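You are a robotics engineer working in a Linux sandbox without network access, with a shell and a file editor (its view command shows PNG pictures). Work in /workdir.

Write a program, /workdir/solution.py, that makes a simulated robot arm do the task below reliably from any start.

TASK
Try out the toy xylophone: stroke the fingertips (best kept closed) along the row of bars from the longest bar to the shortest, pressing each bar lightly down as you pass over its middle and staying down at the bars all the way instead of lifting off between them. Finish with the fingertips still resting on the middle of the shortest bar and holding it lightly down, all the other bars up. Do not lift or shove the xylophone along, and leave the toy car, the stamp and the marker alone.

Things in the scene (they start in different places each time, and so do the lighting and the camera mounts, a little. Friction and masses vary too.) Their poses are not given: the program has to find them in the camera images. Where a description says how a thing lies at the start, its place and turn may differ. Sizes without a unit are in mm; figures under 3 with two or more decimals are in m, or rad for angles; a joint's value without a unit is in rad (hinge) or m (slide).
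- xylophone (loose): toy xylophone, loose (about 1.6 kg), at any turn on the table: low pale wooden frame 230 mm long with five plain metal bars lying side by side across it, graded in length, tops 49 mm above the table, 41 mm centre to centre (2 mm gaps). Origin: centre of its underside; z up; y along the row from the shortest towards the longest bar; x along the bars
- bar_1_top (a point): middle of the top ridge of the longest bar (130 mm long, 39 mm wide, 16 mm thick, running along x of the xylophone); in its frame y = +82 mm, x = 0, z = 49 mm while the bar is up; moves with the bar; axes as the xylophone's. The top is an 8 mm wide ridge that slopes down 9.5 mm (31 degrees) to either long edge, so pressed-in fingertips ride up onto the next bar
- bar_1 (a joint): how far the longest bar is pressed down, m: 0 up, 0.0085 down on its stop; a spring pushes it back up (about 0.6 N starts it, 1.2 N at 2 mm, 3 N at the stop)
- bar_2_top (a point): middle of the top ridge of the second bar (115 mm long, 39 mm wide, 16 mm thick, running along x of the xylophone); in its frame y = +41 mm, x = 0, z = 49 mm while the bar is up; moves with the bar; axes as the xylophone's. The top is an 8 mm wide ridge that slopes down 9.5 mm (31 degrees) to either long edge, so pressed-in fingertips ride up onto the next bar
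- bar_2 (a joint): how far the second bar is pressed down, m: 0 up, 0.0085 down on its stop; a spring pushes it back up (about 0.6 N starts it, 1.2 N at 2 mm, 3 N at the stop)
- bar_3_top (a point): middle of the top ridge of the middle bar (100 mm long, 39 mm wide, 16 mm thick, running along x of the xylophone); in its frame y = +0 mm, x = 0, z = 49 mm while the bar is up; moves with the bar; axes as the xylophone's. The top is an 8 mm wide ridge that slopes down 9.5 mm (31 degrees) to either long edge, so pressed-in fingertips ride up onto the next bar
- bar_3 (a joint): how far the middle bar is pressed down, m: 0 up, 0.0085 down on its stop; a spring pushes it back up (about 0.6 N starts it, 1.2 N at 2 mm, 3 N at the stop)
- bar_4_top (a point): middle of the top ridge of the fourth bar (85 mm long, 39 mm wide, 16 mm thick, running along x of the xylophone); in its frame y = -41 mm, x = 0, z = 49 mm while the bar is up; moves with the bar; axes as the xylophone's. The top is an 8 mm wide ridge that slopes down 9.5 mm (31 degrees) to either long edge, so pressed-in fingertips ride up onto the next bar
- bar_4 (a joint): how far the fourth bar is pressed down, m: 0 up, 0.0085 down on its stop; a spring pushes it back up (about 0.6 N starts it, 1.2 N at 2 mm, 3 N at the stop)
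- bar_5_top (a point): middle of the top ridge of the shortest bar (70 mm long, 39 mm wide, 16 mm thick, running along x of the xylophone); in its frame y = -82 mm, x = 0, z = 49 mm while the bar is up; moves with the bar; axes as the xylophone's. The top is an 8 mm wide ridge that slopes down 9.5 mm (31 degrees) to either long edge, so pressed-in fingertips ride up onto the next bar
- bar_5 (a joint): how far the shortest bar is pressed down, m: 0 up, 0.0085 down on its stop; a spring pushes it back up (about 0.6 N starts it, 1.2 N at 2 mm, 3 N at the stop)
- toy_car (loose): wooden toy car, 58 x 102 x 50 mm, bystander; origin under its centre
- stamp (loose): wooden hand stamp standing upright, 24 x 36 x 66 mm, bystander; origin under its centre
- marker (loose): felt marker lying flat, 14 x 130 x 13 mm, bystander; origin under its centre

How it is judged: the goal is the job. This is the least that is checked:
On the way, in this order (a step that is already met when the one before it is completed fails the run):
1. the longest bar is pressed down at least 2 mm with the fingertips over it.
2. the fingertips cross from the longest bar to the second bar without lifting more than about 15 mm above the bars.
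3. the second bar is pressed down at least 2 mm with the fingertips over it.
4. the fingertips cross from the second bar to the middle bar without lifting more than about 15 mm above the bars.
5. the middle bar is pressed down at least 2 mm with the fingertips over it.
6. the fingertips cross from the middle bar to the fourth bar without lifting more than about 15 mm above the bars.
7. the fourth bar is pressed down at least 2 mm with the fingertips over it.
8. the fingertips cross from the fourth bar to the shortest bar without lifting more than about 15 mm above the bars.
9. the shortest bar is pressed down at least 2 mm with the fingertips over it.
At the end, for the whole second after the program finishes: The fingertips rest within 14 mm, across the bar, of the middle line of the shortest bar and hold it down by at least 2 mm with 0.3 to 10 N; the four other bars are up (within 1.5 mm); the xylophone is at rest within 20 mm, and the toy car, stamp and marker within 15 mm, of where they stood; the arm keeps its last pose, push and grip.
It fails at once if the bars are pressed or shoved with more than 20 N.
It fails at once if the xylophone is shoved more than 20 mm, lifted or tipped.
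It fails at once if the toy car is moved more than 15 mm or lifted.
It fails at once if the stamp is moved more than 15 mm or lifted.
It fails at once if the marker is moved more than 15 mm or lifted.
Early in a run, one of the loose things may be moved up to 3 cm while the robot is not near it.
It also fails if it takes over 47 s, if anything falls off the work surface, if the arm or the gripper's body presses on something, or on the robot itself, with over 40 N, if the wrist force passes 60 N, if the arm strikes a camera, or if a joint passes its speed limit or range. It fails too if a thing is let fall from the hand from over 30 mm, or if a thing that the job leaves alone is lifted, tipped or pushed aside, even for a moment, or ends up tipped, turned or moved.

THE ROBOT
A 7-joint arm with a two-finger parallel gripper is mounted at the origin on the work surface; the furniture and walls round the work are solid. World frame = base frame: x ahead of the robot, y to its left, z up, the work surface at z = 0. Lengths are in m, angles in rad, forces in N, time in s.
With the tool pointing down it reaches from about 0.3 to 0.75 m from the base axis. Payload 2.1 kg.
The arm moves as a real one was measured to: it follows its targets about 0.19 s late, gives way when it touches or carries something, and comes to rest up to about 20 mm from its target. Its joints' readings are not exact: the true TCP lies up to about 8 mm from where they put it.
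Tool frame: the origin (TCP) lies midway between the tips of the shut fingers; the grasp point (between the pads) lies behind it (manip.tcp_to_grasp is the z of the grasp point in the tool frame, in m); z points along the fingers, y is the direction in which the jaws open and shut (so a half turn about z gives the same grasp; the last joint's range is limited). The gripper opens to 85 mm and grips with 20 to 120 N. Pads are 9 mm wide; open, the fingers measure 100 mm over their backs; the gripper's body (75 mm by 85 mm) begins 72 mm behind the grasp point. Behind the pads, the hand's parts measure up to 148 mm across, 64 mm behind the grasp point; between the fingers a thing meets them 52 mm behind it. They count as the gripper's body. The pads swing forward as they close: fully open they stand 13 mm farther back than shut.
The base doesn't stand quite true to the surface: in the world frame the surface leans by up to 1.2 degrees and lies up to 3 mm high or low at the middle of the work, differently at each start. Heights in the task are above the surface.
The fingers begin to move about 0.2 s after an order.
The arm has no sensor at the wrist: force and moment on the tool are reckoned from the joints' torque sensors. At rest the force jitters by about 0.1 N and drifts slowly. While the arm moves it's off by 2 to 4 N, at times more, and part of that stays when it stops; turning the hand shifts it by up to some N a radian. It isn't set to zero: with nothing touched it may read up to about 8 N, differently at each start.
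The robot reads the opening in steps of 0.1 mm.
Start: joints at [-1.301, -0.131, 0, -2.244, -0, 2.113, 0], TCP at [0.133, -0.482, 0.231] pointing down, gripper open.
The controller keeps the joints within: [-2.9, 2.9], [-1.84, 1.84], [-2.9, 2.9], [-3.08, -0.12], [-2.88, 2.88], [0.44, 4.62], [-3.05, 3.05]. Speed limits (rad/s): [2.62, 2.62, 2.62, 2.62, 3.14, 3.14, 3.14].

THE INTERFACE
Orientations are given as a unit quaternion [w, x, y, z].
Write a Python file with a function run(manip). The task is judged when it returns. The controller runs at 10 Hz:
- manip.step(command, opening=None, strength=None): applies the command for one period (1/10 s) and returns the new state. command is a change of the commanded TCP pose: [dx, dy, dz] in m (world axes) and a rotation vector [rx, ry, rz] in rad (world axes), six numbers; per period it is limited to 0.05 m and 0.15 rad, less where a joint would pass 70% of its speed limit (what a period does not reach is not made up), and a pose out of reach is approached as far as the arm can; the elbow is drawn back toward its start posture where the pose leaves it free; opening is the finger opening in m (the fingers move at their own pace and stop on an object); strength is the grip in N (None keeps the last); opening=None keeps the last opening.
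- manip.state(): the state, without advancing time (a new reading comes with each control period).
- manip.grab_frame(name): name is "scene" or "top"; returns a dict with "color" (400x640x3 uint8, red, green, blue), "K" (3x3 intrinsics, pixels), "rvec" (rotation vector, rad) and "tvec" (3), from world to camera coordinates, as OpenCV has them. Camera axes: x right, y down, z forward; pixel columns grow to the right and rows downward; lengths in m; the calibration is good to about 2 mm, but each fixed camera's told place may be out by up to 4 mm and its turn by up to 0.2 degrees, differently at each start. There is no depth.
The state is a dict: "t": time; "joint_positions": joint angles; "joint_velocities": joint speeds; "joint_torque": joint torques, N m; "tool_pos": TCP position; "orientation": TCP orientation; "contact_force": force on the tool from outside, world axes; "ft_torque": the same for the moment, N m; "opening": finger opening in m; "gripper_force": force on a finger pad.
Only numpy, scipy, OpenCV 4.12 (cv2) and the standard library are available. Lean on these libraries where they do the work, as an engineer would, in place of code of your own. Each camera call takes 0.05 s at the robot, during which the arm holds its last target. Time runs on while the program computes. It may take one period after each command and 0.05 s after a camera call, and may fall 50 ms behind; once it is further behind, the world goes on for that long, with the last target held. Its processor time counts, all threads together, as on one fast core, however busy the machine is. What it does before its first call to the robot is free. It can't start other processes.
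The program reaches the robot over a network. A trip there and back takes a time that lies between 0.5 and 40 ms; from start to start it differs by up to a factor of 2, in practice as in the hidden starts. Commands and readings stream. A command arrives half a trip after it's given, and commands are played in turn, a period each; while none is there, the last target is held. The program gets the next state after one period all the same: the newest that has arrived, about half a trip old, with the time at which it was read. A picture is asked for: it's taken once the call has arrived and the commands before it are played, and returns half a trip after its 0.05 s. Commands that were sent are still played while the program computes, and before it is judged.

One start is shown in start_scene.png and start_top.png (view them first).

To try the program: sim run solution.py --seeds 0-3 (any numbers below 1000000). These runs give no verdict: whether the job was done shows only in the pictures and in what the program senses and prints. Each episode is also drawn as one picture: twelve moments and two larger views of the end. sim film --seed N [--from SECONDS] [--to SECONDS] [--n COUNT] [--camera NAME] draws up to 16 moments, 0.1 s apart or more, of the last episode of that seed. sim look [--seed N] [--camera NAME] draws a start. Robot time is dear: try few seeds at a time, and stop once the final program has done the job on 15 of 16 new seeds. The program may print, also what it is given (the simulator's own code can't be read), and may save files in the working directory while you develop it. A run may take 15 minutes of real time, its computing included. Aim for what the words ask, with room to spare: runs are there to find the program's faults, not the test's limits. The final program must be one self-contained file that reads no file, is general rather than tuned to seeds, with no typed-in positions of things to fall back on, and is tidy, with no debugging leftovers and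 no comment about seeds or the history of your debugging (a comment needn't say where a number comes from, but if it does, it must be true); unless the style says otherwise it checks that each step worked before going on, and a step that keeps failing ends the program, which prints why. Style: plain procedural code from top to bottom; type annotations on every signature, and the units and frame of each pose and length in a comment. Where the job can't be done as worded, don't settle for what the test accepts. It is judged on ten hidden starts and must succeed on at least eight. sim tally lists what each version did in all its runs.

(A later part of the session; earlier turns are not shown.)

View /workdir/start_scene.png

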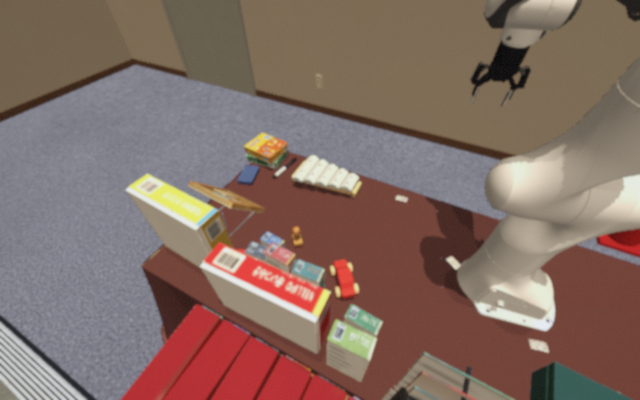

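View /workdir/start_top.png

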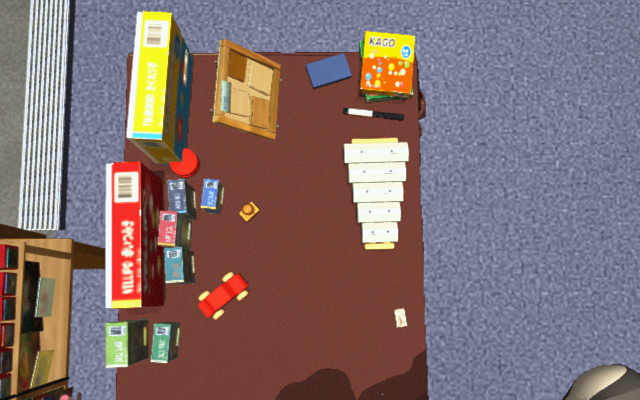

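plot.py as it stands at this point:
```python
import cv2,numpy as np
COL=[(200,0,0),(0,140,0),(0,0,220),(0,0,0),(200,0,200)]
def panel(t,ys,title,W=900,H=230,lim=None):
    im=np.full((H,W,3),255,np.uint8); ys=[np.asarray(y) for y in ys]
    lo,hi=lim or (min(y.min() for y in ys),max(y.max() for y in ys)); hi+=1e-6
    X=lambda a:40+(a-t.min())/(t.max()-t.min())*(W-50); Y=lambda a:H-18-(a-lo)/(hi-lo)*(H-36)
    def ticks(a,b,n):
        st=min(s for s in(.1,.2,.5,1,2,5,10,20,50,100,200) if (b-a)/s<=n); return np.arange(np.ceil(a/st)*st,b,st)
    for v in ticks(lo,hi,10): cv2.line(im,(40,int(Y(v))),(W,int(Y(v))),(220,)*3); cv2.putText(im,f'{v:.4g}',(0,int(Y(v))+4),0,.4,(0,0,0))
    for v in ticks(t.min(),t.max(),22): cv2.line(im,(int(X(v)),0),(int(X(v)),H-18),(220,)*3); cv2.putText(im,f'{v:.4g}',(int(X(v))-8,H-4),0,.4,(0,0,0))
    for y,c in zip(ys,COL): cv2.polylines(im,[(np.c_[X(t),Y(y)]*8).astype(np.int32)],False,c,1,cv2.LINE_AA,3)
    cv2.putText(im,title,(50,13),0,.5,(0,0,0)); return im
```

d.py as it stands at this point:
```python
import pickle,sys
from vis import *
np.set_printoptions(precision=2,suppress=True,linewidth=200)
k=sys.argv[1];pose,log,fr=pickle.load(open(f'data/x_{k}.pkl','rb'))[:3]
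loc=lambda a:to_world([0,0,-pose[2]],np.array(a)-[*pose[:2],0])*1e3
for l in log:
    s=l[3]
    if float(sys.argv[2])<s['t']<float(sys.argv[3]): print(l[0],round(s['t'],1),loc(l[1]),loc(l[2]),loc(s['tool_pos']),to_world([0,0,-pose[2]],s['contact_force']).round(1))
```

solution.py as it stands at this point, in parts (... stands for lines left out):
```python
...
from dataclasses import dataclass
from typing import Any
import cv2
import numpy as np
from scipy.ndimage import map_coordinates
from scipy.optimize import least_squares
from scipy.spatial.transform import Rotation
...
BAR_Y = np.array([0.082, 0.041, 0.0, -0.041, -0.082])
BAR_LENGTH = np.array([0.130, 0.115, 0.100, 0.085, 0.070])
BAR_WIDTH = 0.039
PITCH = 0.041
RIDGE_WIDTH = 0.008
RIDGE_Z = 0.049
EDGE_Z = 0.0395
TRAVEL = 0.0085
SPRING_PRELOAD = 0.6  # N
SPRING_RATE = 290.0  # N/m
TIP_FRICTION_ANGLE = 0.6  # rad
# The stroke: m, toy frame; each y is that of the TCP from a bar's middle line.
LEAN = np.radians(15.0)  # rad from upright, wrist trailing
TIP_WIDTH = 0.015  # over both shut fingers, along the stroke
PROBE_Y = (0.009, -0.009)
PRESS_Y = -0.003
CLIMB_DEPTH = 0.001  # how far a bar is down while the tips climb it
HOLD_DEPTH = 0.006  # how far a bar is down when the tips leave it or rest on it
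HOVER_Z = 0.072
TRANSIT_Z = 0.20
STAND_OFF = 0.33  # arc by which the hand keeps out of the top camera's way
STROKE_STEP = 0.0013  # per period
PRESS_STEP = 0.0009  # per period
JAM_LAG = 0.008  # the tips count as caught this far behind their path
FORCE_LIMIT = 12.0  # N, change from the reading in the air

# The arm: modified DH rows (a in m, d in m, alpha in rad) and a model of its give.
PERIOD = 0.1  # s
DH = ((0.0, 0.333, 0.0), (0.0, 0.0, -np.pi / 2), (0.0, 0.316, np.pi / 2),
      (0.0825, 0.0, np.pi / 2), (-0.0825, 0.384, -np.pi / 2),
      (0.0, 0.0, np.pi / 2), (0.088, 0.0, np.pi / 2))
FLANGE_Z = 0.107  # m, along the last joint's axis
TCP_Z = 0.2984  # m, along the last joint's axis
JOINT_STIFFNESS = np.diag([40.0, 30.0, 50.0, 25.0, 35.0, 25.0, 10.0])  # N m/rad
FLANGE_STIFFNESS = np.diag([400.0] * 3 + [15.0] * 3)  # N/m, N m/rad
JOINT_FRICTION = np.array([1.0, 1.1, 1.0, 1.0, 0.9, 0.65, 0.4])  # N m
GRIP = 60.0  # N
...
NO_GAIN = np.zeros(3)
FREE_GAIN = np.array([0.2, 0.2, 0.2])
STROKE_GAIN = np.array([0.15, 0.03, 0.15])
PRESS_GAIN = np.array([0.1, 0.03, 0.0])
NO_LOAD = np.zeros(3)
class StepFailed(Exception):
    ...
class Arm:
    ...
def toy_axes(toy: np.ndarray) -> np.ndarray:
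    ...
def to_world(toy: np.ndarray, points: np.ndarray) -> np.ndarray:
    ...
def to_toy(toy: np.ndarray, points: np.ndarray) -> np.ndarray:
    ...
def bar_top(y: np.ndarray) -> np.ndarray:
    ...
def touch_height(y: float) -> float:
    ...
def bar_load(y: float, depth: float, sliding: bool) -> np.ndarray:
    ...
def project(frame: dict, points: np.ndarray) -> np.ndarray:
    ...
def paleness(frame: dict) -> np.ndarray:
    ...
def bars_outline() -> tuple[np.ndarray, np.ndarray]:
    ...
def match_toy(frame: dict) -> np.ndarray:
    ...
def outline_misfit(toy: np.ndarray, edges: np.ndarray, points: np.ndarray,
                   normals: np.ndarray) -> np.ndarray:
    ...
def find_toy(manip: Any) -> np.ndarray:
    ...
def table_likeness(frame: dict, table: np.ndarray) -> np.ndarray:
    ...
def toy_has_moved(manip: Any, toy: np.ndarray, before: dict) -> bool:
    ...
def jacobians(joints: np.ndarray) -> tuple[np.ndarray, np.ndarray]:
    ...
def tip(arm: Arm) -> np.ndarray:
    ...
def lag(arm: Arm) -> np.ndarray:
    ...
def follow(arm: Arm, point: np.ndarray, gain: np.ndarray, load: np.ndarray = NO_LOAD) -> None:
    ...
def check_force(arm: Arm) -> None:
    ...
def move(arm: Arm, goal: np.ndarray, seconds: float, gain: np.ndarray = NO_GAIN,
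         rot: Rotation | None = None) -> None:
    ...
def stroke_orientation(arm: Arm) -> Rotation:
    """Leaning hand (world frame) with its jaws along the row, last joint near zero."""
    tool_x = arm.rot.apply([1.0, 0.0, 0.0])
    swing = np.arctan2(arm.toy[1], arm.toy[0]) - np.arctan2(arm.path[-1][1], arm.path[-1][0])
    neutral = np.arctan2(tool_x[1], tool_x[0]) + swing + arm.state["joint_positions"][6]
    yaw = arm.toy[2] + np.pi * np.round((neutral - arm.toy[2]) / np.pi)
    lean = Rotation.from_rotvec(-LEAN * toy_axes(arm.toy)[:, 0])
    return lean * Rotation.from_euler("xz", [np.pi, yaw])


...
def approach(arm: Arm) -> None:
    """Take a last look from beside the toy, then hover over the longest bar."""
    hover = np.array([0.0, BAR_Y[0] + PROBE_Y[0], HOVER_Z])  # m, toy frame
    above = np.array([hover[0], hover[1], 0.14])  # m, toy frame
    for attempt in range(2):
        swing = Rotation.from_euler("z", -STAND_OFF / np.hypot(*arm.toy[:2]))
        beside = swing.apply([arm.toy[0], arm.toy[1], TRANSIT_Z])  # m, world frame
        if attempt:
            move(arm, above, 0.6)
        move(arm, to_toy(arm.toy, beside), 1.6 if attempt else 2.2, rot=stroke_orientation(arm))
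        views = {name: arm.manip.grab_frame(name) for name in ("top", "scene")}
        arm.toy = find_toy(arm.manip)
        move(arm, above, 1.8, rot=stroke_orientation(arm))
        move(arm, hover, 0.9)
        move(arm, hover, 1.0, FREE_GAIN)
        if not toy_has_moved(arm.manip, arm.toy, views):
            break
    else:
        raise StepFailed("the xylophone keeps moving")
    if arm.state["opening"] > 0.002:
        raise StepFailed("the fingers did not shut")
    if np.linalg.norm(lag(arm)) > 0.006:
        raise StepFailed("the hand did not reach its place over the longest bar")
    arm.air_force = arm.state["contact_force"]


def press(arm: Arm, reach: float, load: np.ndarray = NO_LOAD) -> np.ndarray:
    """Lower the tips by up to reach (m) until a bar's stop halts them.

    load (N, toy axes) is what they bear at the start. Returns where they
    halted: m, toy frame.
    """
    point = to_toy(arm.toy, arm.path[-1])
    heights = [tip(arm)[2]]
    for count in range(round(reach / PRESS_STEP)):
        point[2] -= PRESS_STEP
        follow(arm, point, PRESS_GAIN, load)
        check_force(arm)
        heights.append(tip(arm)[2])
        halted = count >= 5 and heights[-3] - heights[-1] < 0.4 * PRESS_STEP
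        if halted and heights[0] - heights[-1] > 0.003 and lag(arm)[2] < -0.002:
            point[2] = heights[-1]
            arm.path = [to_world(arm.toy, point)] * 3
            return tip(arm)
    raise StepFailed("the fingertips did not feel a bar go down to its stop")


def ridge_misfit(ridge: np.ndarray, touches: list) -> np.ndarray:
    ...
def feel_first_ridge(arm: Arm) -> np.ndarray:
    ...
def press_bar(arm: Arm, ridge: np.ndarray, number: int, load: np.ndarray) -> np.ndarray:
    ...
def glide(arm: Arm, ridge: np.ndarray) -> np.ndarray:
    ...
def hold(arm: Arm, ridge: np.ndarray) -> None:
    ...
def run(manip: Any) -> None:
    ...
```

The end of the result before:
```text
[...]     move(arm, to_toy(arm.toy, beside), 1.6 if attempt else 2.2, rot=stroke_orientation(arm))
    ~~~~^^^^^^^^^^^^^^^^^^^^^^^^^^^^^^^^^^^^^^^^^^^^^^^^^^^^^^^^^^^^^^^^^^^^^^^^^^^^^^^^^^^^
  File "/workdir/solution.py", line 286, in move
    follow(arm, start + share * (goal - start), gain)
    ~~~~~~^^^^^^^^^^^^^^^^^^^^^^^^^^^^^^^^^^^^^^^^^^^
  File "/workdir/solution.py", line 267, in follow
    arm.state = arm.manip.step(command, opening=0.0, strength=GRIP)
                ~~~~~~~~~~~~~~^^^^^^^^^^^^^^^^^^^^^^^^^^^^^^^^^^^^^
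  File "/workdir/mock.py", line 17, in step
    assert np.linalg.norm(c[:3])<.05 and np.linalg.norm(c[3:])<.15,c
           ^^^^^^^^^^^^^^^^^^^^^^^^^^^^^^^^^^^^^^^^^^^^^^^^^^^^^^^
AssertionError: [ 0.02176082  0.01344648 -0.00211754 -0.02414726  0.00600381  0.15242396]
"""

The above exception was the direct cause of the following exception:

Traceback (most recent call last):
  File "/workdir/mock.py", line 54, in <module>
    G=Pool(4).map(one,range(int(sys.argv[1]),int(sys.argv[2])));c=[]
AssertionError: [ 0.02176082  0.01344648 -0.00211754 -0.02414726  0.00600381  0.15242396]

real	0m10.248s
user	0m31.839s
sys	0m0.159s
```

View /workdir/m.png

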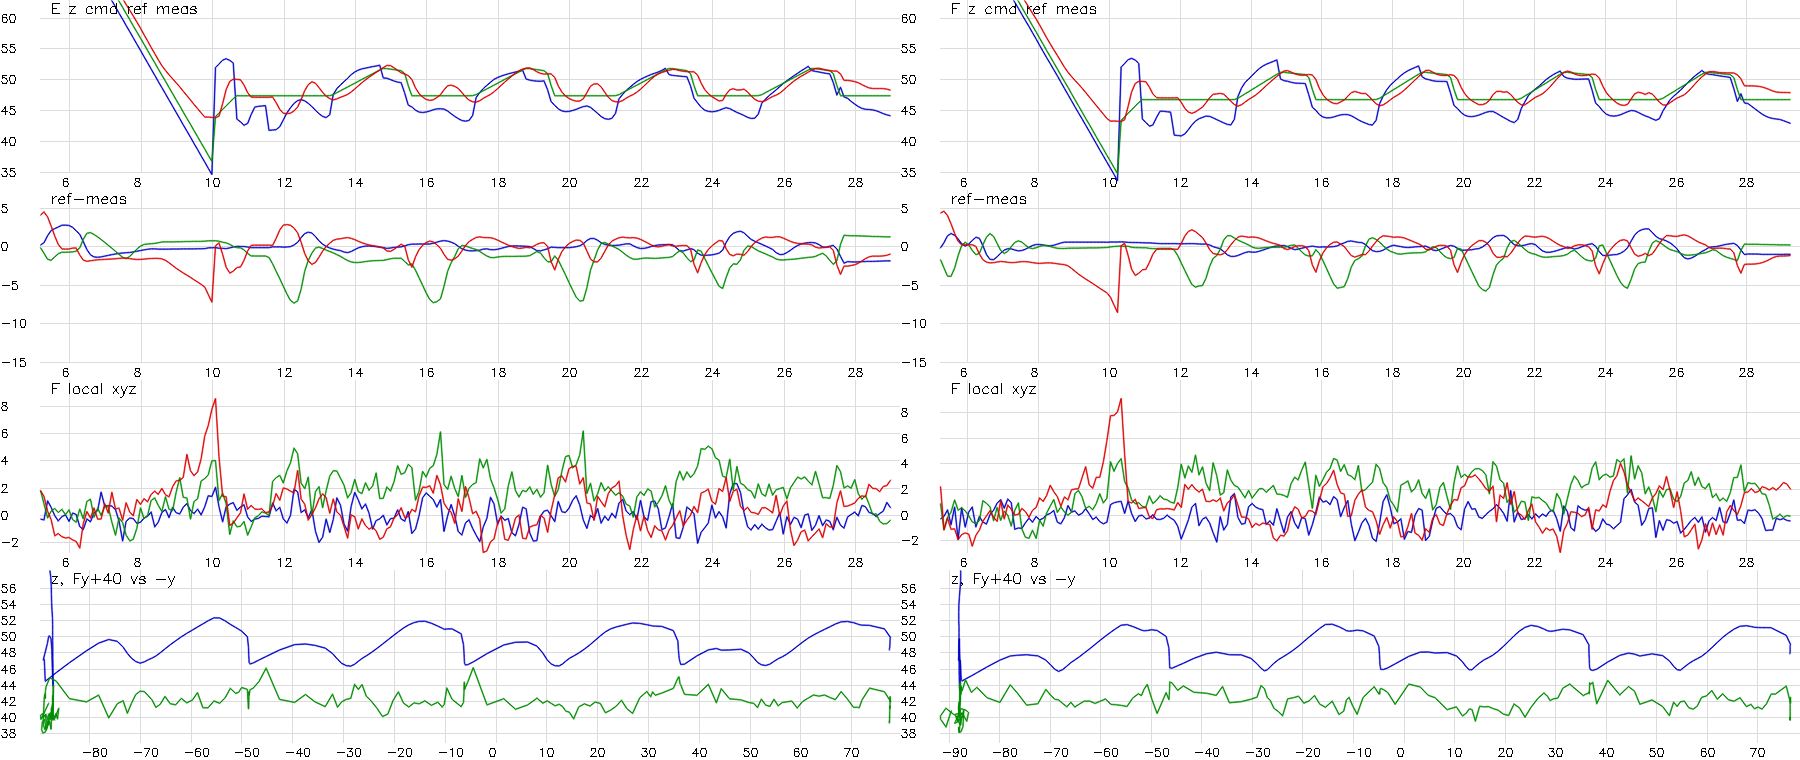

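```bash
cd /workdir; python3 - <<'E'
s=open('solution.py').read()
s=s.replace('''with its jaws along the row, last joint near zero."""''','''with its jaws along the row.

    Of the two such turns it takes the one that spares both time and the last joint.
    """''')
s=s.replace('+ swing + arm.state["joint_positions"][6]','+ 0.4 * swing')
s=s.replace('1.6 if attempt else 2.2','1.4 if attempt else 2.5').replace('move(arm, above, 1.8,','move(arm, above, 1.6,').replace('move(arm, hover, 0.9)','move(arm, hover, 0.8)').replace('move(arm, hover, 1.0, FREE','move(arm, hover, 0.9, FREE')
s=s.replace('HOVER_Z = 0.072','HOVER_Z = 0.069').replace('STROKE_STEP = 0.0013','STROKE_STEP = 0.0015')
s=s.replace('heights[-3] - heights[-1] < 0.4 * PRESS_STEP','heights[-2] - heights[-1] < 0.15 * PRESS_STEP')
open('solution.py','w').write(s)
E
cat > wrap.txt <<'E'

import pickle as _p, sys as _s
_run=run; _follow=follow; _LOG=[]; _FR=[]; _R=[]
def follow(arm,point,gain,load=NO_LOAD):
    _follow(arm,point,gain,load); _LOG.append((_s._getframe(1).f_code.co_name,arm.sent_pos,arm.path[0],arm.state)); _LOG_A[:]=[arm]
_LOG_A=[]
_pb=press_bar
def press_bar(arm,ridge,n,load):
    r=_pb(arm,ridge,n,load); _R.append(r); print(n,'t',round(arm.state['t'],1),'ridge dy %.1f z %.1f  tip x %.1f y %.1f'%((r[0]-BAR_Y[n-1])*1e3,r[1]*1e3,tip(arm)[0]*1e3,(tip(arm)[1]-r[0])*1e3)); return r
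class _M:
    def __init__(s,m): s.m=m; s.step=m.step; s.state=m.state
    def grab_frame(s,n): f=s.m.grab_frame(n); _FR.append((n,f)); return f
def run(m):
    M=_M(m); _run(M); a=_LOG_A[0]
    for i in range(10): _LOG.append(('after',a.sent_pos,a.path[0],m.step(np.zeros(6))))
    M.grab_frame('top'); M.grab_frame('scene')
    print('toy',a.toy.round(3),'frames',len(_FR),'drift after',((_LOG[-1][3]['tool_pos']-a.state['tool_pos'])*1e3).round(2))
    _p.dump((a.toy,_LOG,_FR,_R,a.air_force),open('data/x_%.3f_%.2f.pkl'%(a.toy[0],a.toy[2]),'wb'))
E
cat > e.py <<'E'
import pickle,glob,sys,os
from plot import *; import solution as S
cols=[]
for p in sorted(glob.glob('data/x_0*'),key=os.path.getmtime)[-int(sys.argv[1]):]:
    toy,log,fr,R,air=pickle.load(open(p,'rb')); log=log[50:]
    t=np.array([l[3]['t'] for l in log]); x=S.to_toy(toy,np.array([l[3]['tool_pos'] for l in log])); r=S.to_toy(toy,np.array([l[2] for l in log]))
    F=(np.array([l[3]['contact_force'] for l in log])-air)@S.toy_axes(toy)
    d=[np.maximum(0,np.array([q[1]+S.touch_height(y-q[0]) for y in x[:,1]])-x[:,2])*1e3*(abs(x[:,1]-q[0])<.027) for q in R] or [x[:,2]*1e3]
    cols.append(np.vstack([panel(t,d,p+' depths',H=170),panel(t,((r-x)*1e3).T,'lag',lim=(-9,6),H=170),panel(t,F.T,'F',H=170),panel(-x[:,1]*1e3,[x[:,2]*1e3],'z vs -y',lim=(34,60),H=190)]))
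if len(cols)%2: cols.append(cols[0]*0)
cv2.imwrite('m.png',np.vstack([np.hstack(cols[i:i+2]) for i in range(0,len(cols),2)]))
E
export OMP_NUM_THREADS=1; python3 mock.py 0 16 | cut -c1-150; cat solution.py wrap.txt > logged.py; sim run logged.py --seeds 0-3; python3 e.py 4
```

View /workdir/m.png

```text
2 [ 0.5  -0.11  5.11] [-4.  2.  4.] 0.54 t36.0 Fy2.4 Fz6.4 yend-2.1 d6.1 zmax-1.9 contact0.96 q4 -1.71 q7 1.32 Done: the shortest bar is held 6.0 mm d
3 [ 0.48 -0.12  5.03] [ 1. -9. -1.] 0.61 t37.6 Fy2.8 Fz5.6 yend-1.8 d6.2 zmax-1.4 contact0.95 q4 -1.79 q7 1.35 Done: the shortest bar is held 6.1 mm d
1 [0.54 0.02 0.91] [ 4. -4. -1.] 0.79 t36.1 Fy5.0 Fz11.1 yend-2.5 d5.8 zmax-0.6 contact0.87 q4 -2.13 q7 2.27 Done: the shortest bar is held 5.7 mm dow
0 [ 0.55 -0.12  0.26] [-5.  7.  7.] 1.01 t36.6 Fy5.4 Fz5.8 yend-2.9 d6.6 zmax0.0 contact0.87 q4 -2.13 q7 0.81 Done: the shortest bar is held 6.5 mm do
4 [ 0.59 -0.07  6.13] [-4.  2. -2.] 0.62 t38.1 Fy2.3 Fz6.4 yend-2.9 d6.2 zmax-0.7 contact0.93 q4 -1.88 q7 0.67 Done: the shortest bar is held 6.1 mm d
5 [ 0.57 -0.01  3.24] [ -2. -10.  -2.] 0.53 t36.2 Fy2.9 Fz5.3 yend-2.2 d6.0 zmax-1.6 contact0.95 q4 -1.81 q7 0.75 Done: the shortest bar is held 6.0 m
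6 [ 0.54 -0.1   2.32] [-1. 11.  2.] 0.73 t36.4 Fy3.9 Fz5.5 yend-2.7 d7.2 zmax-0.8 contact0.90 q4 -2.12 q7 0.52 Done: the shortest bar is held 7.1 mm d
7 [0.55 0.01 4.87] [-3. -4.  6.] 1.07 t36.6 Fy5.0 Fz5.9 yend-2.7 d6.8 zmax-2.2 contact0.99 q4 -1.41 q7 1.61 Done: the shortest bar is held 6.6 mm down
8 [0.51 0.03 2.  ] [ 3.  8. -2.] 0.76 t36.0 Fy5.5 Fz7.9 yend-3.0 d5.4 zmax-1.3 contact0.92 q4 -2.24 q7 1.16 Done: the shortest bar is held 5.3 mm down
12 [0.5  0.02 1.19] [-3. -3. -4.] 0.58 t10.0 Fy8.7 Fz16.4 yend177.9 d0.0 zmax-14.8 contact1.00 q4 -2.24 q7 1.75 Stopped: the hand met an unexpected 18
10 [ 0.59 -0.13  5.2 ] [-4.  0. -6.] 1.09 t37.9 Fy4.7 Fz5.4 yend-4.2 d6.0 zmax-0.8 contact0.96 q4 -1.24 q7 1.17 Done: the shortest bar is held 5.9 mm 
9 [ 0.58 -0.11  3.79] [3. 5. 7.] 1.14 t35.8 Fy4.7 Fz5.6 yend-3.0 d6.2 zmax-0.2 contact0.94 q4 -1.35 q7 1.31 Done: the shortest bar is held 6.1 mm down
11 [ 0.49 -0.07  3.78] [-5. -8.  7.] 0.59 t36.3 Fy3.0 Fz6.9 yend-1.8 d7.0 zmax-2.2 contact0.97 q4 -1.90 q7 1.43 Done: the shortest bar is held 6.8 mm 
14 [ 0.58 -0.1   4.41] [4. 3. 1.] 1.0 t37.1 Fy4.7 Fz5.5 yend-3.3 d6.4 zmax-0.8 contact0.96 q4 -1.16 q7 1.76 Done: the shortest bar is held 6.3 mm down
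13 [0.58 0.   5.09] [-2. -9.  7.] 0.5 t37.3 Fy2.8 Fz5.4 yend-1.6 d6.3 zmax-1.2 contact0.94 q4 -1.26 q7 1.42 Done: the shortest bar is held 6.2 mm down
15 [ 0.56 -0.01  2.16] [-5.  2. -6.] 0.74 t36.6 Fy3.8 Fz5.8 yend-2.9 d6.4 zmax-0.7 contact0.92 q4 -2.16 q7 0.92 Done: the shortest bar is held 6.3 mm 
seed 0: ran (17.9 s)
  peaks (forces smoothed over 0.04 s; joint_speed as a share of its limit): {'wrist_N': 9.71, 'joint_speed': 0.15}
  printed:
    Stopped: the hand met an unexpected 12 N.
    toy [ 0.519 -0.063  2.268] frames 8 drift after [ 0.04  0.   -0.08]
seed 1: ran (40.76 s)
  peaks (forces smoothed over 0.04 s; joint_speed as a share of its limit): {'wrist_N': 5.13, 'joint_speed': 0.16}
  printed:
    1 t 19.0 ridge dy 11.4 z 48.3  tip x -0.3 y -4.2
    2 t 23.4 ridge dy 11.4 z 48.2  tip x 0.1 y -3.4
    3 t 27.8 ridge dy 11.4 z 48.1  tip x 0.1 y -2.9
    4 t 32.3 ridge dy 11.4 z 47.9  tip x -0.1 y -2.9
    5 t 36.8 ridge dy 11.4 z 47.7  tip x -0.4 y -3.0
    Done: the shortest bar is held 5.7 mm down.
    toy [ 0.596 -0.093  3.03 ] frames 8 drift after [ 0. -0.  0.]
seed 2: ran (40.43 s)
  peaks (forces smoothed over 0.04 s; joint_speed as a share of its limit): {'wrist_N': 5.37, 'joint_speed': 0.29}
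  printed:
    1 t 18.3 ridge dy -8.5 z 50.8  tip x 0.6 y -2.2
    2 t 22.8 ridge dy -8.5 z 49.9  tip x 0.4 y -4.0
    3 t 27.3 ridge dy -8.5 z 49.5  tip x 0.1 y -2.7
    4 t 31.8 ridge dy -8.5 z 48.8  tip x -0.3 y -2.9
    5 t 36.4 ridge dy -8.5 z 48.2  tip x 0.1 y -2.9
    Done: the shortest bar is held 5.0 mm down.
    toy [ 0.539 -0.052 -0.038] frames 8 drift after [-0. -0.  0.]
seed 3: ran (39.73 s)
  peaks (forces smoothed over 0.04 s; joint_speed as a share of its limit): {'wrist_N': 6.2, 'joint_speed': 0.29}
  printed:
    1 t 17.9 ridge dy -1.0 z 45.9  tip x 0.6 y -3.7
    2 t 22.3 ridge dy -1.0 z 46.3  tip x -0.5 y -5.3
    3 t 26.8 ridge dy -1.0 z 46.8  tip x -0.7 y -4.1
    4 t 31.3 ridge dy -1.0 z 47.3  tip x -2.2 y -5.1
    5 t 35.8 ridge dy -1.0 z 47.8  tip x -1.6 y -4.7
    Done: the shortest bar is held 5.2 mm down.
    toy [ 0.501 -0.055  0.662] frames 8 drift after [ 0. -0.  0.]
seed 0 drawn, picture: /workdir/pics/film_26_0.png
seed 1 drawn, picture: /workdir/pics/film_26_1.png
seed 2 drawn, picture: /workdir/pics/film_26_2.png
seed 3 drawn, picture: /workdir/pics/film_26_3.png
4 run
```

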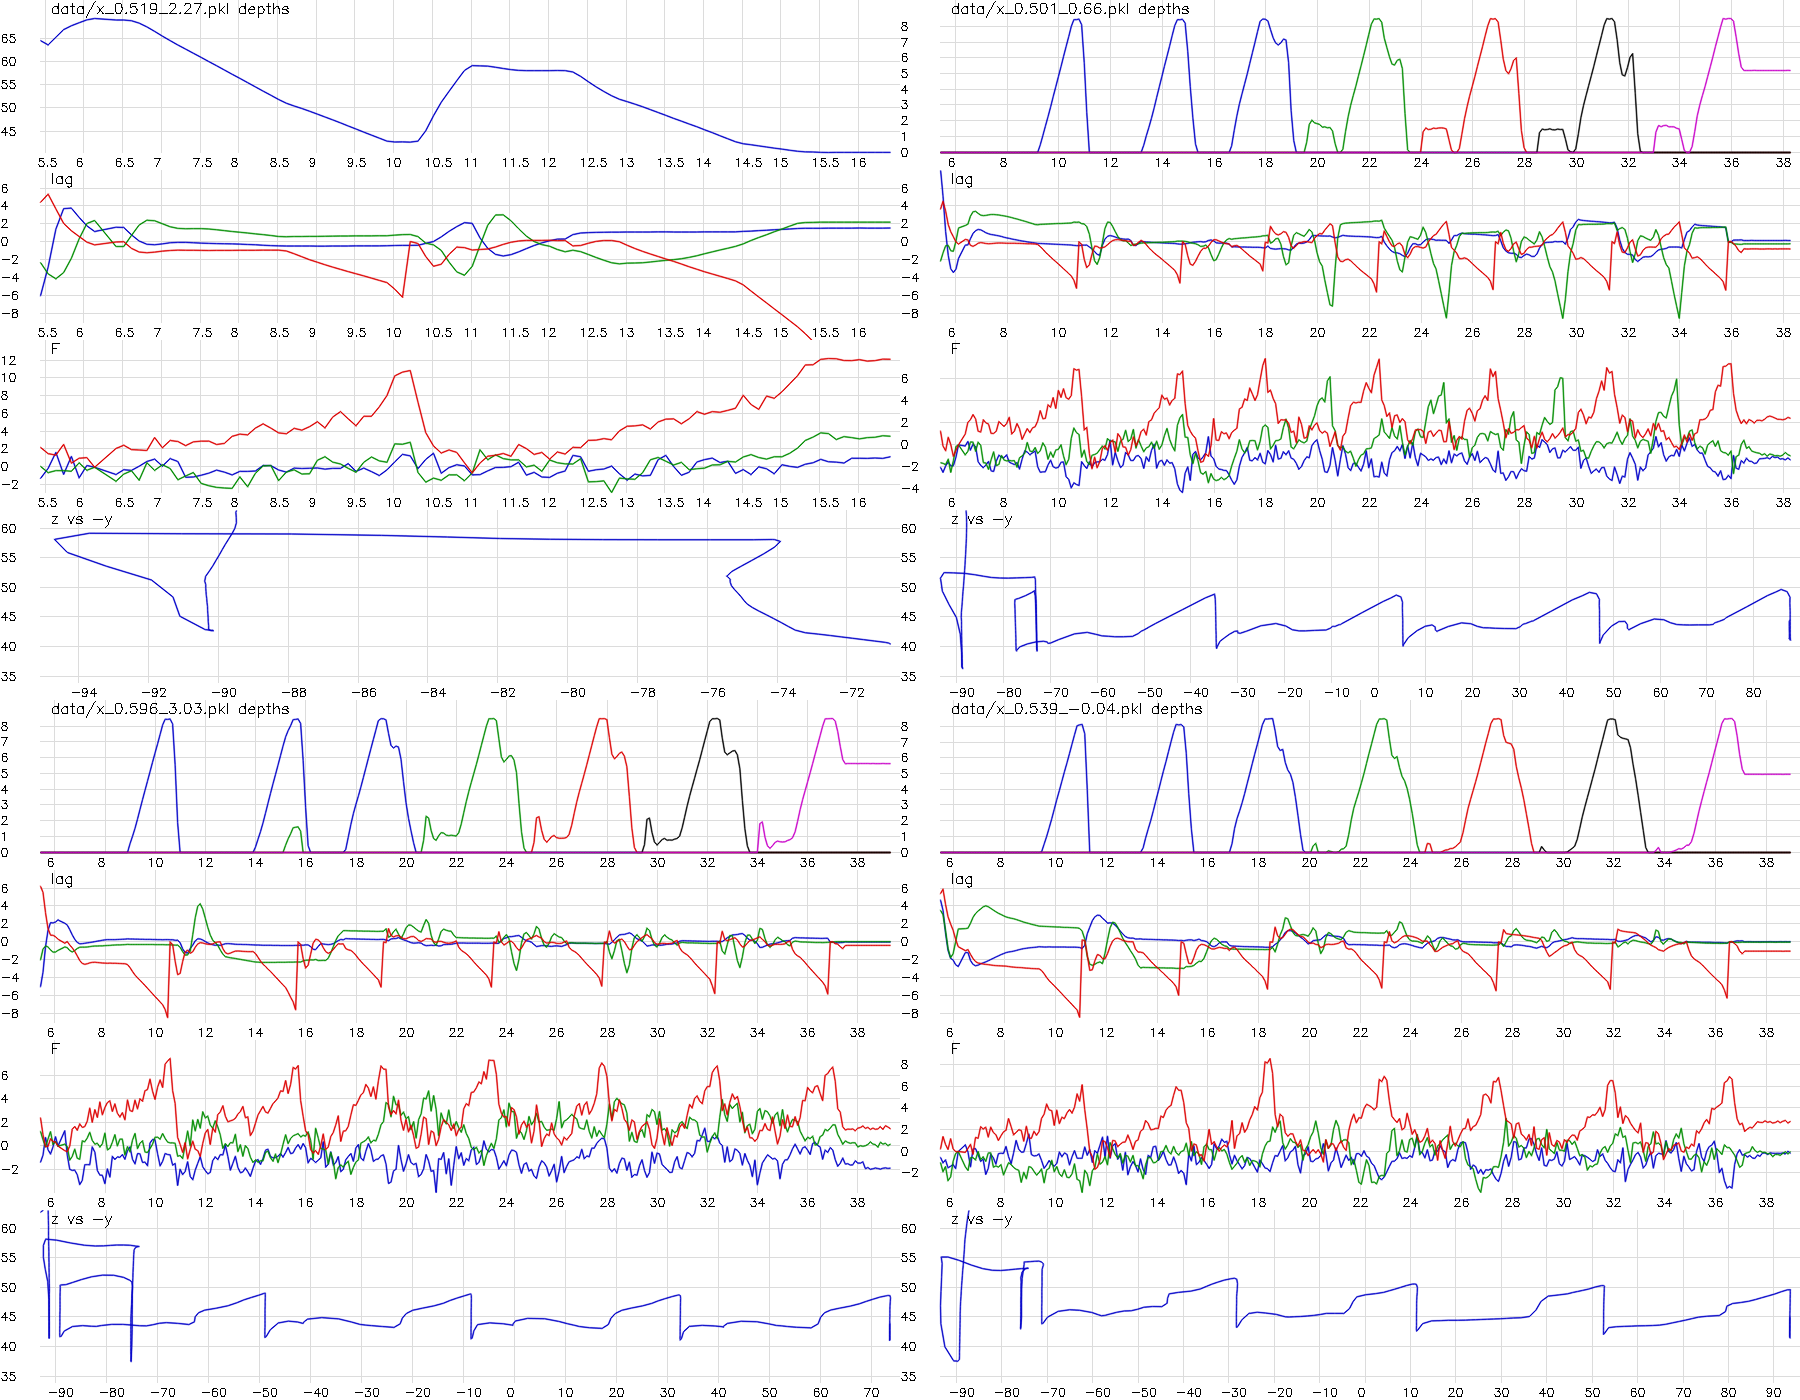

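```bash
cd /workdir; cat > d.py <<'E'
import pickle,sys,numpy as np, solution as S
np.set_printoptions(precision=2,suppress=True,linewidth=200)
toy,log,fr,R,air=pickle.load(open(sys.argv[1],'rb')); q=R[int(sys.argv[4])] if R else [0,0]
loc=lambda a:(S.to_toy(toy,a)-[0,*q])*1e3
for l in log:
    s=l[3]
    if float(sys.argv[2])<s['t']<float(sys.argv[3]):
        x=loc(s['tool_pos']); z=S.toy_axes(toy).T@S.Rotation.from_quat(np.roll(s['orientation'],-1)).apply([0,0,1])
        print(l[0],round(s['t'],1),loc(l[1]),loc(l[2]),x,'d %.1f lean %.1f'%(S.touch_height(x[1]/1e3)*1e3-x[2],np.degrees(np.arcsin(-z[1]))),((s['contact_force']-air)@S.toy_axes(toy)).round(1))
E
python3 d.py data/x_0.501_0.66.pkl 23.3 26.2 2; echo; python3 d.py data/x_0.539_-0.04.pkl 24 26.2 2; echo;  python3 d.py data/x_0.596_3.03.pkl 24.7 26.8 2;echo; python3 d.py data/x_0.519_2.27.pkl 12.4 15.5 2
```

```text
glide 23.4 [ 5.57 16.9  -5.85] [ 0.   24.5  -4.58] [ 1.63 26.17 -3.19] d -7.9 lean 14.9 [-1.2 -0.9  2.1]
glide 23.5 [ 5.78 15.17 -5.62] [ 0.   23.   -4.58] [ 1.25 23.02 -2.82] d -6.3 lean 15.0 [-0.1 -0.2  0.5]
glide 23.6 [ 6.16 13.29 -4.78] [ 0.   21.5  -4.58] [ 0.63 20.91 -3.24] d -4.6 lean 15.0 [-1.2  0.4  0.1]
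glide 23.7 [ 5.92 11.85 -4.96] [ 0.   20.   -4.58] [ 0.19 19.48 -3.87] d -3.1 lean 15.0 [ 0.2 -0.   0.6]
glide 23.8 [ 5.71 10.42 -5.03] [ 0.   18.5  -4.58] [ 0.19 18.09 -4.07] d -2.1 lean 15.0 [-1.2  1.2  1.4]
glide 23.9 [ 5.07  5.66 -5.18] [ 0.   17.   -4.58] [ 0.32 16.68 -4.06] d -1.2 lean 15.0 [-1.9  1.4  1.4]
glide 24.0 [ 2.29  4.43 -4.11] [ 0.   15.5  -4.58] [ 0.29 14.73 -3.98] d -0.1 lean 15.0 [-0.8  0.7  1.4]
glide 24.1 [1.03 7.03 1.79] [ 0.   14.   -4.58] [ 0.02 12.33 -3.92] d 1.3 lean 15.1 [-0.9  0.7  1.2]
glide 24.2 [ 2.44  3.91 -3.91] [ 0.   12.5  -4.17] [-0.26 11.43 -3.61] d 1.6 lean 15.0 [-1.1  2.1  0.1]
glide 24.3 [ 2.5   2.4  -3.61] [ 0.   11.   -3.33] [-0.34 11.   -3.34] d 1.5 lean 15.0 [-1.4  3.5  1.2]
glide 24.4 [ 2.49  0.87 -3.11] [ 0.    9.5  -2.95] [-0.32 10.79 -3.31] d 1.5 lean 14.9 [-1.3  4.1  1.3]
glide 24.5 [ 2.48 -0.64 -2.55] [ 0.    8.   -2.56] [-0.28 10.4  -3.3 ] d 1.5 lean 14.9 [-1.4  2.8  0.8]
glide 24.6 [ 2.49 -2.18 -2.04] [ 0.    6.5  -2.16] [-0.2   9.5  -3.02] d 1.5 lean 14.8 [-1.1  3.6  1.1]
glide 24.7 [ 2.52 -3.82 -1.58] [ 0.    5.   -1.74] [-0.22  9.34 -3.  ] d 1.6 lean 14.8 [-1.1  4.4  1.3]
glide 24.8 [ 2.49 -5.49 -0.96] [ 0.    3.5  -1.33] [-0.19  9.27 -2.99] d 1.6 lean 14.7 [-1.8  4.5  1.3]
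glide 24.9 [ 2.44 -7.17 -0.16] [ 0.    2.   -0.94] [-0.2   9.15 -2.95] d 1.5 lean 14.6 [-1.3  5.7  0.3]
glide 25.0 [ 2.41 -8.7   0.6 ] [ 0.    0.5  -0.55] [-0.18  8.99 -2.86] d 1.5 lean 14.6 [-1.7  2.   0.3]
glide 25.1 [-1.5  -1.38  7.96] [ 0.   -1.   -0.14] [ 0.15  4.69 -1.  ] d 0.8 lean 14.8 [-0.5  2.4  2.1]
glide 25.2 [ 3.21 -8.46  2.98] [ 0.   -2.5   0.28] [-0.23  0.14  0.9 ] d 0.1 lean 15.0 [-1.6  0.2  0.8]
press 25.3 [ 7.01 -9.08 -0.44] [ 0.   -2.5   0.58] [-0.74 -1.43  1.47] d -0.0 lean 15.0 [-0.9  0.8 -0.4]
press 25.4 [ 7.17 -9.13 -1.33] [-0.   -3.    0.72] [-0.73 -2.64  1.97] d -0.2 lean 15.1 [-1.  -0.5  0.4]
press 25.5 [ 7.22 -9.13 -2.22] [-0.   -3.   -0.18] [-0.9  -3.62  1.68] d 0.3 lean 15.2 [-0.8  0.6  0.8]
press 25.6 [ 7.39 -9.15 -3.11] [-0.   -3.   -1.08] [-0.99 -3.98  0.77] d 1.2 lean 15.3 [-0.7  0.7  0.5]
press 25.7 [ 7.57 -9.15 -4.  ] [-0.   -3.   -1.98] [-0.94 -3.96 -0.21] d 2.1 lean 15.2 [-1.5  0.5  2.1]
press 25.8 [ 7.7  -9.12 -4.91] [-0.   -3.   -2.88] [-0.91 -3.99 -0.99] d 2.9 lean 15.2 [-1.8  0.5  3.1]
press 25.9 [ 7.81 -9.08 -5.81] [-0.   -3.   -3.78] [-0.9  -4.01 -1.66] d 3.6 lean 15.2 [-1.1 -1.1  3.3]
press 26.0 [ 7.93 -9.04 -6.71] [-0.   -3.   -4.68] [-0.89 -4.03 -2.28] d 4.2 lean 15.2 [-0.8 -0.3  2.9]
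press 26.1 [ 8.04 -9.01 -7.61] [-0.   -3.   -5.58] [-0.88 -4.04 -2.9 ] d 4.8 lean 15.2 [-1.4 -0.   2.2]
press 26.2 [ 8.16 -8.98 -8.51] [-0.   -3.   -6.48] [-0.86 -4.04 -3.54] d 5.5 lean 15.2 [-0.6  0.7  3.1]

glide 24.0 [-0.16 19.92  0.12] [-0.  23.  -3.7] [ 0.39 22.89 -4.32] d -4.8 lean 15.0 [-0.5  1.2  1.6]
glide 24.1 [ 0.29 18.42  1.34] [ 0.  21.5 -3.7] [ 0.49 21.4  -4.23] d -3.9 lean 15.0 [0.4 0.4 2. ]
glide 24.2 [ 0.23 16.88  1.4 ] [-0.  20.  -3.7] [ 0.56 19.92 -4.13] d -3.1 lean 15.0 [1.4 1.6 1.4]
glide 24.3 [ 0.18 15.35  1.42] [-0.  18.5 -3.7] [ 0.63 18.52 -3.98] d -2.4 lean 14.9 [-0.  -0.3  0.9]
glide 24.4 [-0.86  9.51  0.18] [ 0.  17.  -3.7] [ 0.65 17.15 -3.8 ] d -1.8 lean 14.9 [-0.1  0.   1. ]
glide 24.5 [-3.96  7.58  2.54] [-0.  15.5 -3.7] [ 0.41 15.33 -3.8 ] d -0.6 lean 14.9 [-0.6  0.8  1.4]
glide 24.6 [-7.18  7.7   4.42] [ 0.  14.  -3.7] [ 0.12 13.32 -3.79] d 0.6 lean 14.9 [0.2 1.3 2.1]
glide 24.7 [-3.26  7.25  3.57] [ 0.   12.5  -3.28] [-0.01 12.08 -2.99] d 0.5 lean 14.9 [-0.9  0.4  0.8]
glide 24.8 [-3.07  5.76  3.88] [-0.   11.   -2.45] [-0.06 11.32 -1.84] d -0.1 lean 14.9 [-0.8  0.7  1.1]
glide 24.9 [-3.1   4.17  4.25] [ 0.    9.5  -2.06] [-0.16 10.48 -1.01] d -0.7 lean 14.9 [ 0.1 -0.3  0.7]
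glide 25.0 [-3.04  2.61  4.55] [ 0.    8.   -1.67] [-0.41  8.53 -0.66] d -0.6 lean 14.9 [ 0.   0.5 -0.8]
glide 25.1 [-2.68  1.18  4.77] [-0.    6.5  -1.27] [-0.5   6.33 -0.46] d -0.2 lean 14.9 [0.5 0.7 1. ]
glide 25.2 [-2.34 -0.29  4.97] [ 0.    5.   -0.85] [-0.5   4.57 -0.25] d 0.1 lean 14.9 [0.1 1.1 0.1]
glide 25.3 [-2.29 -1.81  5.31] [-0.    3.5  -0.44] [-0.45  3.33  0.01] d 0.1 lean 14.8 [-0.   1.3 -0.6]
glide 25.4 [-2.52 -3.4   5.79] [-0.    2.   -0.05] [-0.39  2.17  0.28] d 0.2 lean 14.8 [-1.5  1.5  0.7]
glide 25.5 [-2.61 -4.73  6.22] [0.   0.5  0.33] [-0.33  0.9   0.57] d 0.2 lean 14.8 [-0.9  0.2  2.3]
glide 25.6 [-0.46 -4.63  5.15] [-0.   -1.    0.74] [-0.25 -0.49  0.92] d 0.3 lean 14.8 [-0.8  0.7  1. ]
press 25.7 [ 5.52 -3.2  -1.56] [ 0.   -2.5   1.16] [-0.22 -1.72  1.15] d 0.4 lean 14.8 [-0.9  0.8  0.5]
press 25.8 [ 5.49 -3.26 -2.46] [ 0.  -3.   1.3] [-0.24 -2.27  1.17] d 0.5 lean 14.8 [0.2 0.5 1.1]
press 25.9 [ 5.51 -3.27 -3.37] [ 0.  -3.   0.4] [-0.1  -2.68  1.09] d 0.7 lean 15.0 [0.8 0.5 1.6]
press 26.0 [ 5.46 -3.19 -4.3 ] [ 0.  -3.  -0.5] [-0.03 -2.85  0.55] d 1.3 lean 15.1 [0.9 0.9 2.1]
press 26.1 [ 5.46 -3.15 -5.21] [ 0.  -3.  -1.4] [-0.02 -2.83 -0.23] d 2.0 lean 15.1 [ 0.8 -0.6  2.1]

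glide 24.8 [ 0.05 10.01  1.48] [-0.   20.   -4.02] [-0.14 18.94 -4.26] d -2.4 lean 14.9 [-1.4  1.3  1.6]
glide 24.9 [0.1  8.54 1.54] [ 0.   18.5  -4.02] [-0.09 17.78 -4.38] d -1.6 lean 14.9 [-2.1  2.5  1.9]
glide 25.0 [0.93 2.36 0.24] [ 0.   17.   -4.02] [ 0.02 16.66 -4.48] d -0.8 lean 15.0 [-2.   1.8  0.3]
glide 25.1 [ 2.28 -0.    1.07] [ 0.   15.5  -4.02] [ 0.28 14.58 -4.62] d 0.6 lean 15.0 [-2.6  2.2  1.3]
glide 25.2 [ 5.74 -0.24  3.21] [ 0.   14.   -4.02] [ 0.5  12.24 -4.76] d 2.2 lean 15.1 [-2.8  2.8  3.5]
glide 25.3 [1.88 0.13 2.35] [-0.   12.5  -3.61] [ 0.46 11.06 -4.18] d 2.3 lean 15.1 [-1.8  2.   2.2]
glide 25.4 [ 1.79 -1.35  2.81] [-0.   11.   -2.78] [ 0.4  10.62 -3.21] d 1.4 lean 15.0 [-1.3  2.1 -0. ]
glide 25.5 [ 1.85 -2.94  3.31] [-0.    9.5  -2.39] [ 0.4   9.84 -2.43] d 0.8 lean 15.0 [-1.4  1.6  0.6]
glide 25.6 [ 1.85 -4.49  3.75] [-0.  8. -2.] [ 0.4   8.57 -1.89] d 0.7 lean 15.0 [-1.8  1.3  1. ]
glide 25.7 [ 1.71 -5.92  4.12] [ 0.   6.5 -1.6] [ 0.47  6.63 -1.52] d 0.8 lean 15.0 [-2.6  1.4  0.9]
glide 25.8 [ 1.52 -7.41  4.46] [ 0.    5.   -1.18] [ 0.48  4.43 -1.14] d 1.0 lean 15.0 [-2.1  1.4  2. ]
glide 25.9 [ 1.43 -8.95  4.85] [ 0.    3.5  -0.77] [ 0.45  2.58 -0.7 ] d 1.1 lean 15.0 [-1.6  1.4  1.1]
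glide 26.0 [  1.46 -10.55   5.29] [ 0.    2.   -0.38] [ 0.43  1.26 -0.23] d 0.9 lean 14.9 [-3.1  2.4  0.7]
glide 26.1 [  1.42 -11.84   5.7 ] [0.   0.5  0.01] [ 0.46 -0.07  0.17] d 0.9 lean 14.9 [-2.1  3.8  0.5]
glide 26.2 [  0.53 -10.78   5.2 ] [-0.   -1.    0.42] [ 0.48 -1.51  0.56] d 0.9 lean 14.9 [-0.9  1.6  0.1]
press 26.3 [-6.42 -8.32 -1.51] [-0.   -2.5   0.84] [ 0.39 -2.62  0.84] d 0.9 lean 14.9 [-2.3  2.1  0.8]
press 26.4 [-6.34 -8.38 -2.42] [-0.   -3.    0.98] [ 0.29 -2.81  0.86] d 0.9 lean 14.9 [-1.7  2.2  0.5]
press 26.5 [-6.29 -8.4  -3.33] [-0.   -3.    0.08] [ 0.14 -2.91  0.66] d 1.2 lean 15.0 [-1.3  2.5  0.8]
press 26.6 [-6.23 -8.35 -4.25] [-0.   -3.   -0.82] [ 0.11 -2.92  0.08] d 1.7 lean 15.0 [-1.2  2.7  1.1]
press 26.7 [-6.24 -8.33 -5.15] [-0.   -3.   -1.72] [ 0.12 -2.9  -0.68] d 2.5 lean 15.0 [-1.2  2.5  2.6]
press 26.8 [-6.29 -8.32 -6.05] [-0.   -3.   -2.62] [ 0.13 -2.88 -1.4 ] d 3.2 lean 15.0 [-0.9  2.3  3.4]

press 12.4 [-5.9  67.92 53.23] [ 0.   73.   56.48] [-1.02 74.08 56.87] d -97.3 lean 15.2 [1.2 1.  2.2]
press 12.5 [-5.85 67.86 52.33] [ 0.   73.   55.58] [-1.06 74.4  55.71] d -96.4 lean 15.2 [-0.5 -1.7  3. ]
press 12.6 [-5.81 67.79 51.43] [ 0.   73.   54.68] [-1.08 74.73 54.61] d -95.5 lean 15.2 [-0.3 -1.6  3.1]
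press 12.7 [-5.78 67.72 50.54] [ 0.   73.   53.78] [-1.09 75.04 53.62] d -94.7 lean 15.1 [-0.2 -1.5  3.2]
press 12.8 [-5.73 67.65 49.64] [ 0.   73.   52.88] [-1.11 75.32 52.71] d -93.9 lean 15.1 [ 0.1 -2.8  3.1]
press 12.9 [-5.68 67.57 48.74] [ 0.   73.   51.98] [-1.12 75.45 51.95] d -93.2 lean 15.1 [-0.7 -1.2  4.1]
press 13.0 [-5.63 67.48 47.85] [ 0.   73.   51.08] [-1.13 75.36 51.45] d -92.7 lean 15.1 [-1.5 -1.3  4.6]
press 13.1 [-5.58 67.41 46.95] [ 0.   73.   50.18] [-1.12 75.35 50.91] d -92.1 lean 15.1 [-0.8 -1.4  4.6]
press 13.2 [-5.53 67.33 46.06] [ 0.   73.   49.28] [-1.12 75.32 50.33] d -91.5 lean 15.2 [-1.  -0.6  4.8]
press 13.3 [-5.47 67.25 45.16] [ 0.   73.   48.38] [-1.13 75.23 49.72] d -90.9 lean 15.2 [-0.9  0.8  4.3]
press 13.4 [-5.43 67.19 44.27] [ 0.   73.   47.48] [-1.13 75.14 49.1 ] d -90.2 lean 15.2 [0.8 1.1 5.1]
press 13.5 [-5.38 67.12 43.37] [ 0.   73.   46.58] [-1.13 75.05 48.48] d -89.5 lean 15.2 [1.3 0.7 5.4]
press 13.6 [-5.34 67.06 42.48] [ 0.   73.   45.68] [-1.12 74.96 47.85] d -88.8 lean 15.2 [0.1 0.2 5.4]
press 13.7 [-5.3  67.01 41.58] [ 0.   73.   44.78] [-1.12 74.87 47.24] d -88.2 lean 15.2 [-0.9  0.5  4.9]
press 13.8 [-5.25 66.95 40.69] [ 0.   73.   43.88] [-1.12 74.72 46.64] d -87.5 lean 15.2 [-0.6 -0.3  5.4]
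press 13.9 [-5.19 66.91 39.79] [ 0.   73.   42.98] [-1.13 74.53 46.04] d -86.8 lean 15.2 [ 0.6 -0.2  6.3]
press 14.0 [-5.12 66.89 38.89] [ 0.   73.   42.08] [-1.13 74.32 45.41] d -86.0 lean 15.2 [ 0.9 -0.1  6. ]
press 14.1 [-5.04 66.87 37.99] [ 0.   73.   41.18] [-1.14 74.11 44.77] d -85.2 lean 15.2 [1.  0.2 6.3]
press 14.2 [-4.97 66.86 37.09] [ 0.   73.   40.28] [-1.14 73.89 44.12] d -84.5 lean 15.2 [0.5 0.3 6.2]
press 14.3 [-4.9  66.86 36.19] [ 0.   73.   39.38] [-1.14 73.69 43.47] d -83.7 lean 15.2 [0.7 0.6 6.4]
press 14.4 [-4.82 66.86 35.29] [ 0.   73.   38.48] [-1.14 73.49 42.83] d -82.9 lean 15.2 [-0.7  0.6  6.6]
press 14.5 [-4.75 66.87 34.39] [ 0.   73.   37.58] [-1.2  73.2  42.38] d -82.3 lean 15.3 [-0.3  1.1  8.1]
press 14.6 [-4.65 66.89 33.49] [ 0.   73.   36.68] [-1.22 72.83 42.16] d -81.9 lean 15.3 [-0.8  1.4  7.1]
press 14.7 [-4.54 66.91 32.59] [ 0.   73.   35.78] [-1.27 72.49 41.93] d -81.4 lean 15.3 [0.  1.1 6.5]
press 14.8 [-4.43 66.94 31.69] [ 0.   73.   34.88] [-1.32 72.18 41.69] d -81.0 lean 15.4 [-0.2  0.9  8. ]
press 14.9 [-4.32 66.98 30.79] [ 0.   73.   33.98] [-1.37 71.85 41.46] d -80.5 lean 15.4 [-0.7  1.2  7.8]
press 15.0 [-4.21 67.03 29.89] [ 0.   73.   33.08] [-1.42 71.53 41.23] d -80.1 lean 15.4 [0.3 1.2 8.5]
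press 15.1 [-4.08 67.09 28.99] [ 0.   73.   32.18] [-1.47 71.22 40.99] d -79.7 lean 15.4 [0.1 1.6 9.4]
press 15.2 [-3.95 67.16 28.1 ] [ 0.   73.   31.28] [-1.52 70.91 40.77] d -79.3 lean 15.4 [-0.   2.1 10.3]
press 15.3 [-3.82 67.24 27.2 ] [ 0.   73.   30.38] [-1.55 70.81 40.63] d -79.1 lean 15.5 [ 0.3  3.  11.5]
press 15.4 [-3.67 67.31 26.3 ] [ 0.   73.   29.48] [-1.54 70.8  40.61] d -79.1 lean 15.5 [ 0.5  3.4 11.5]
```

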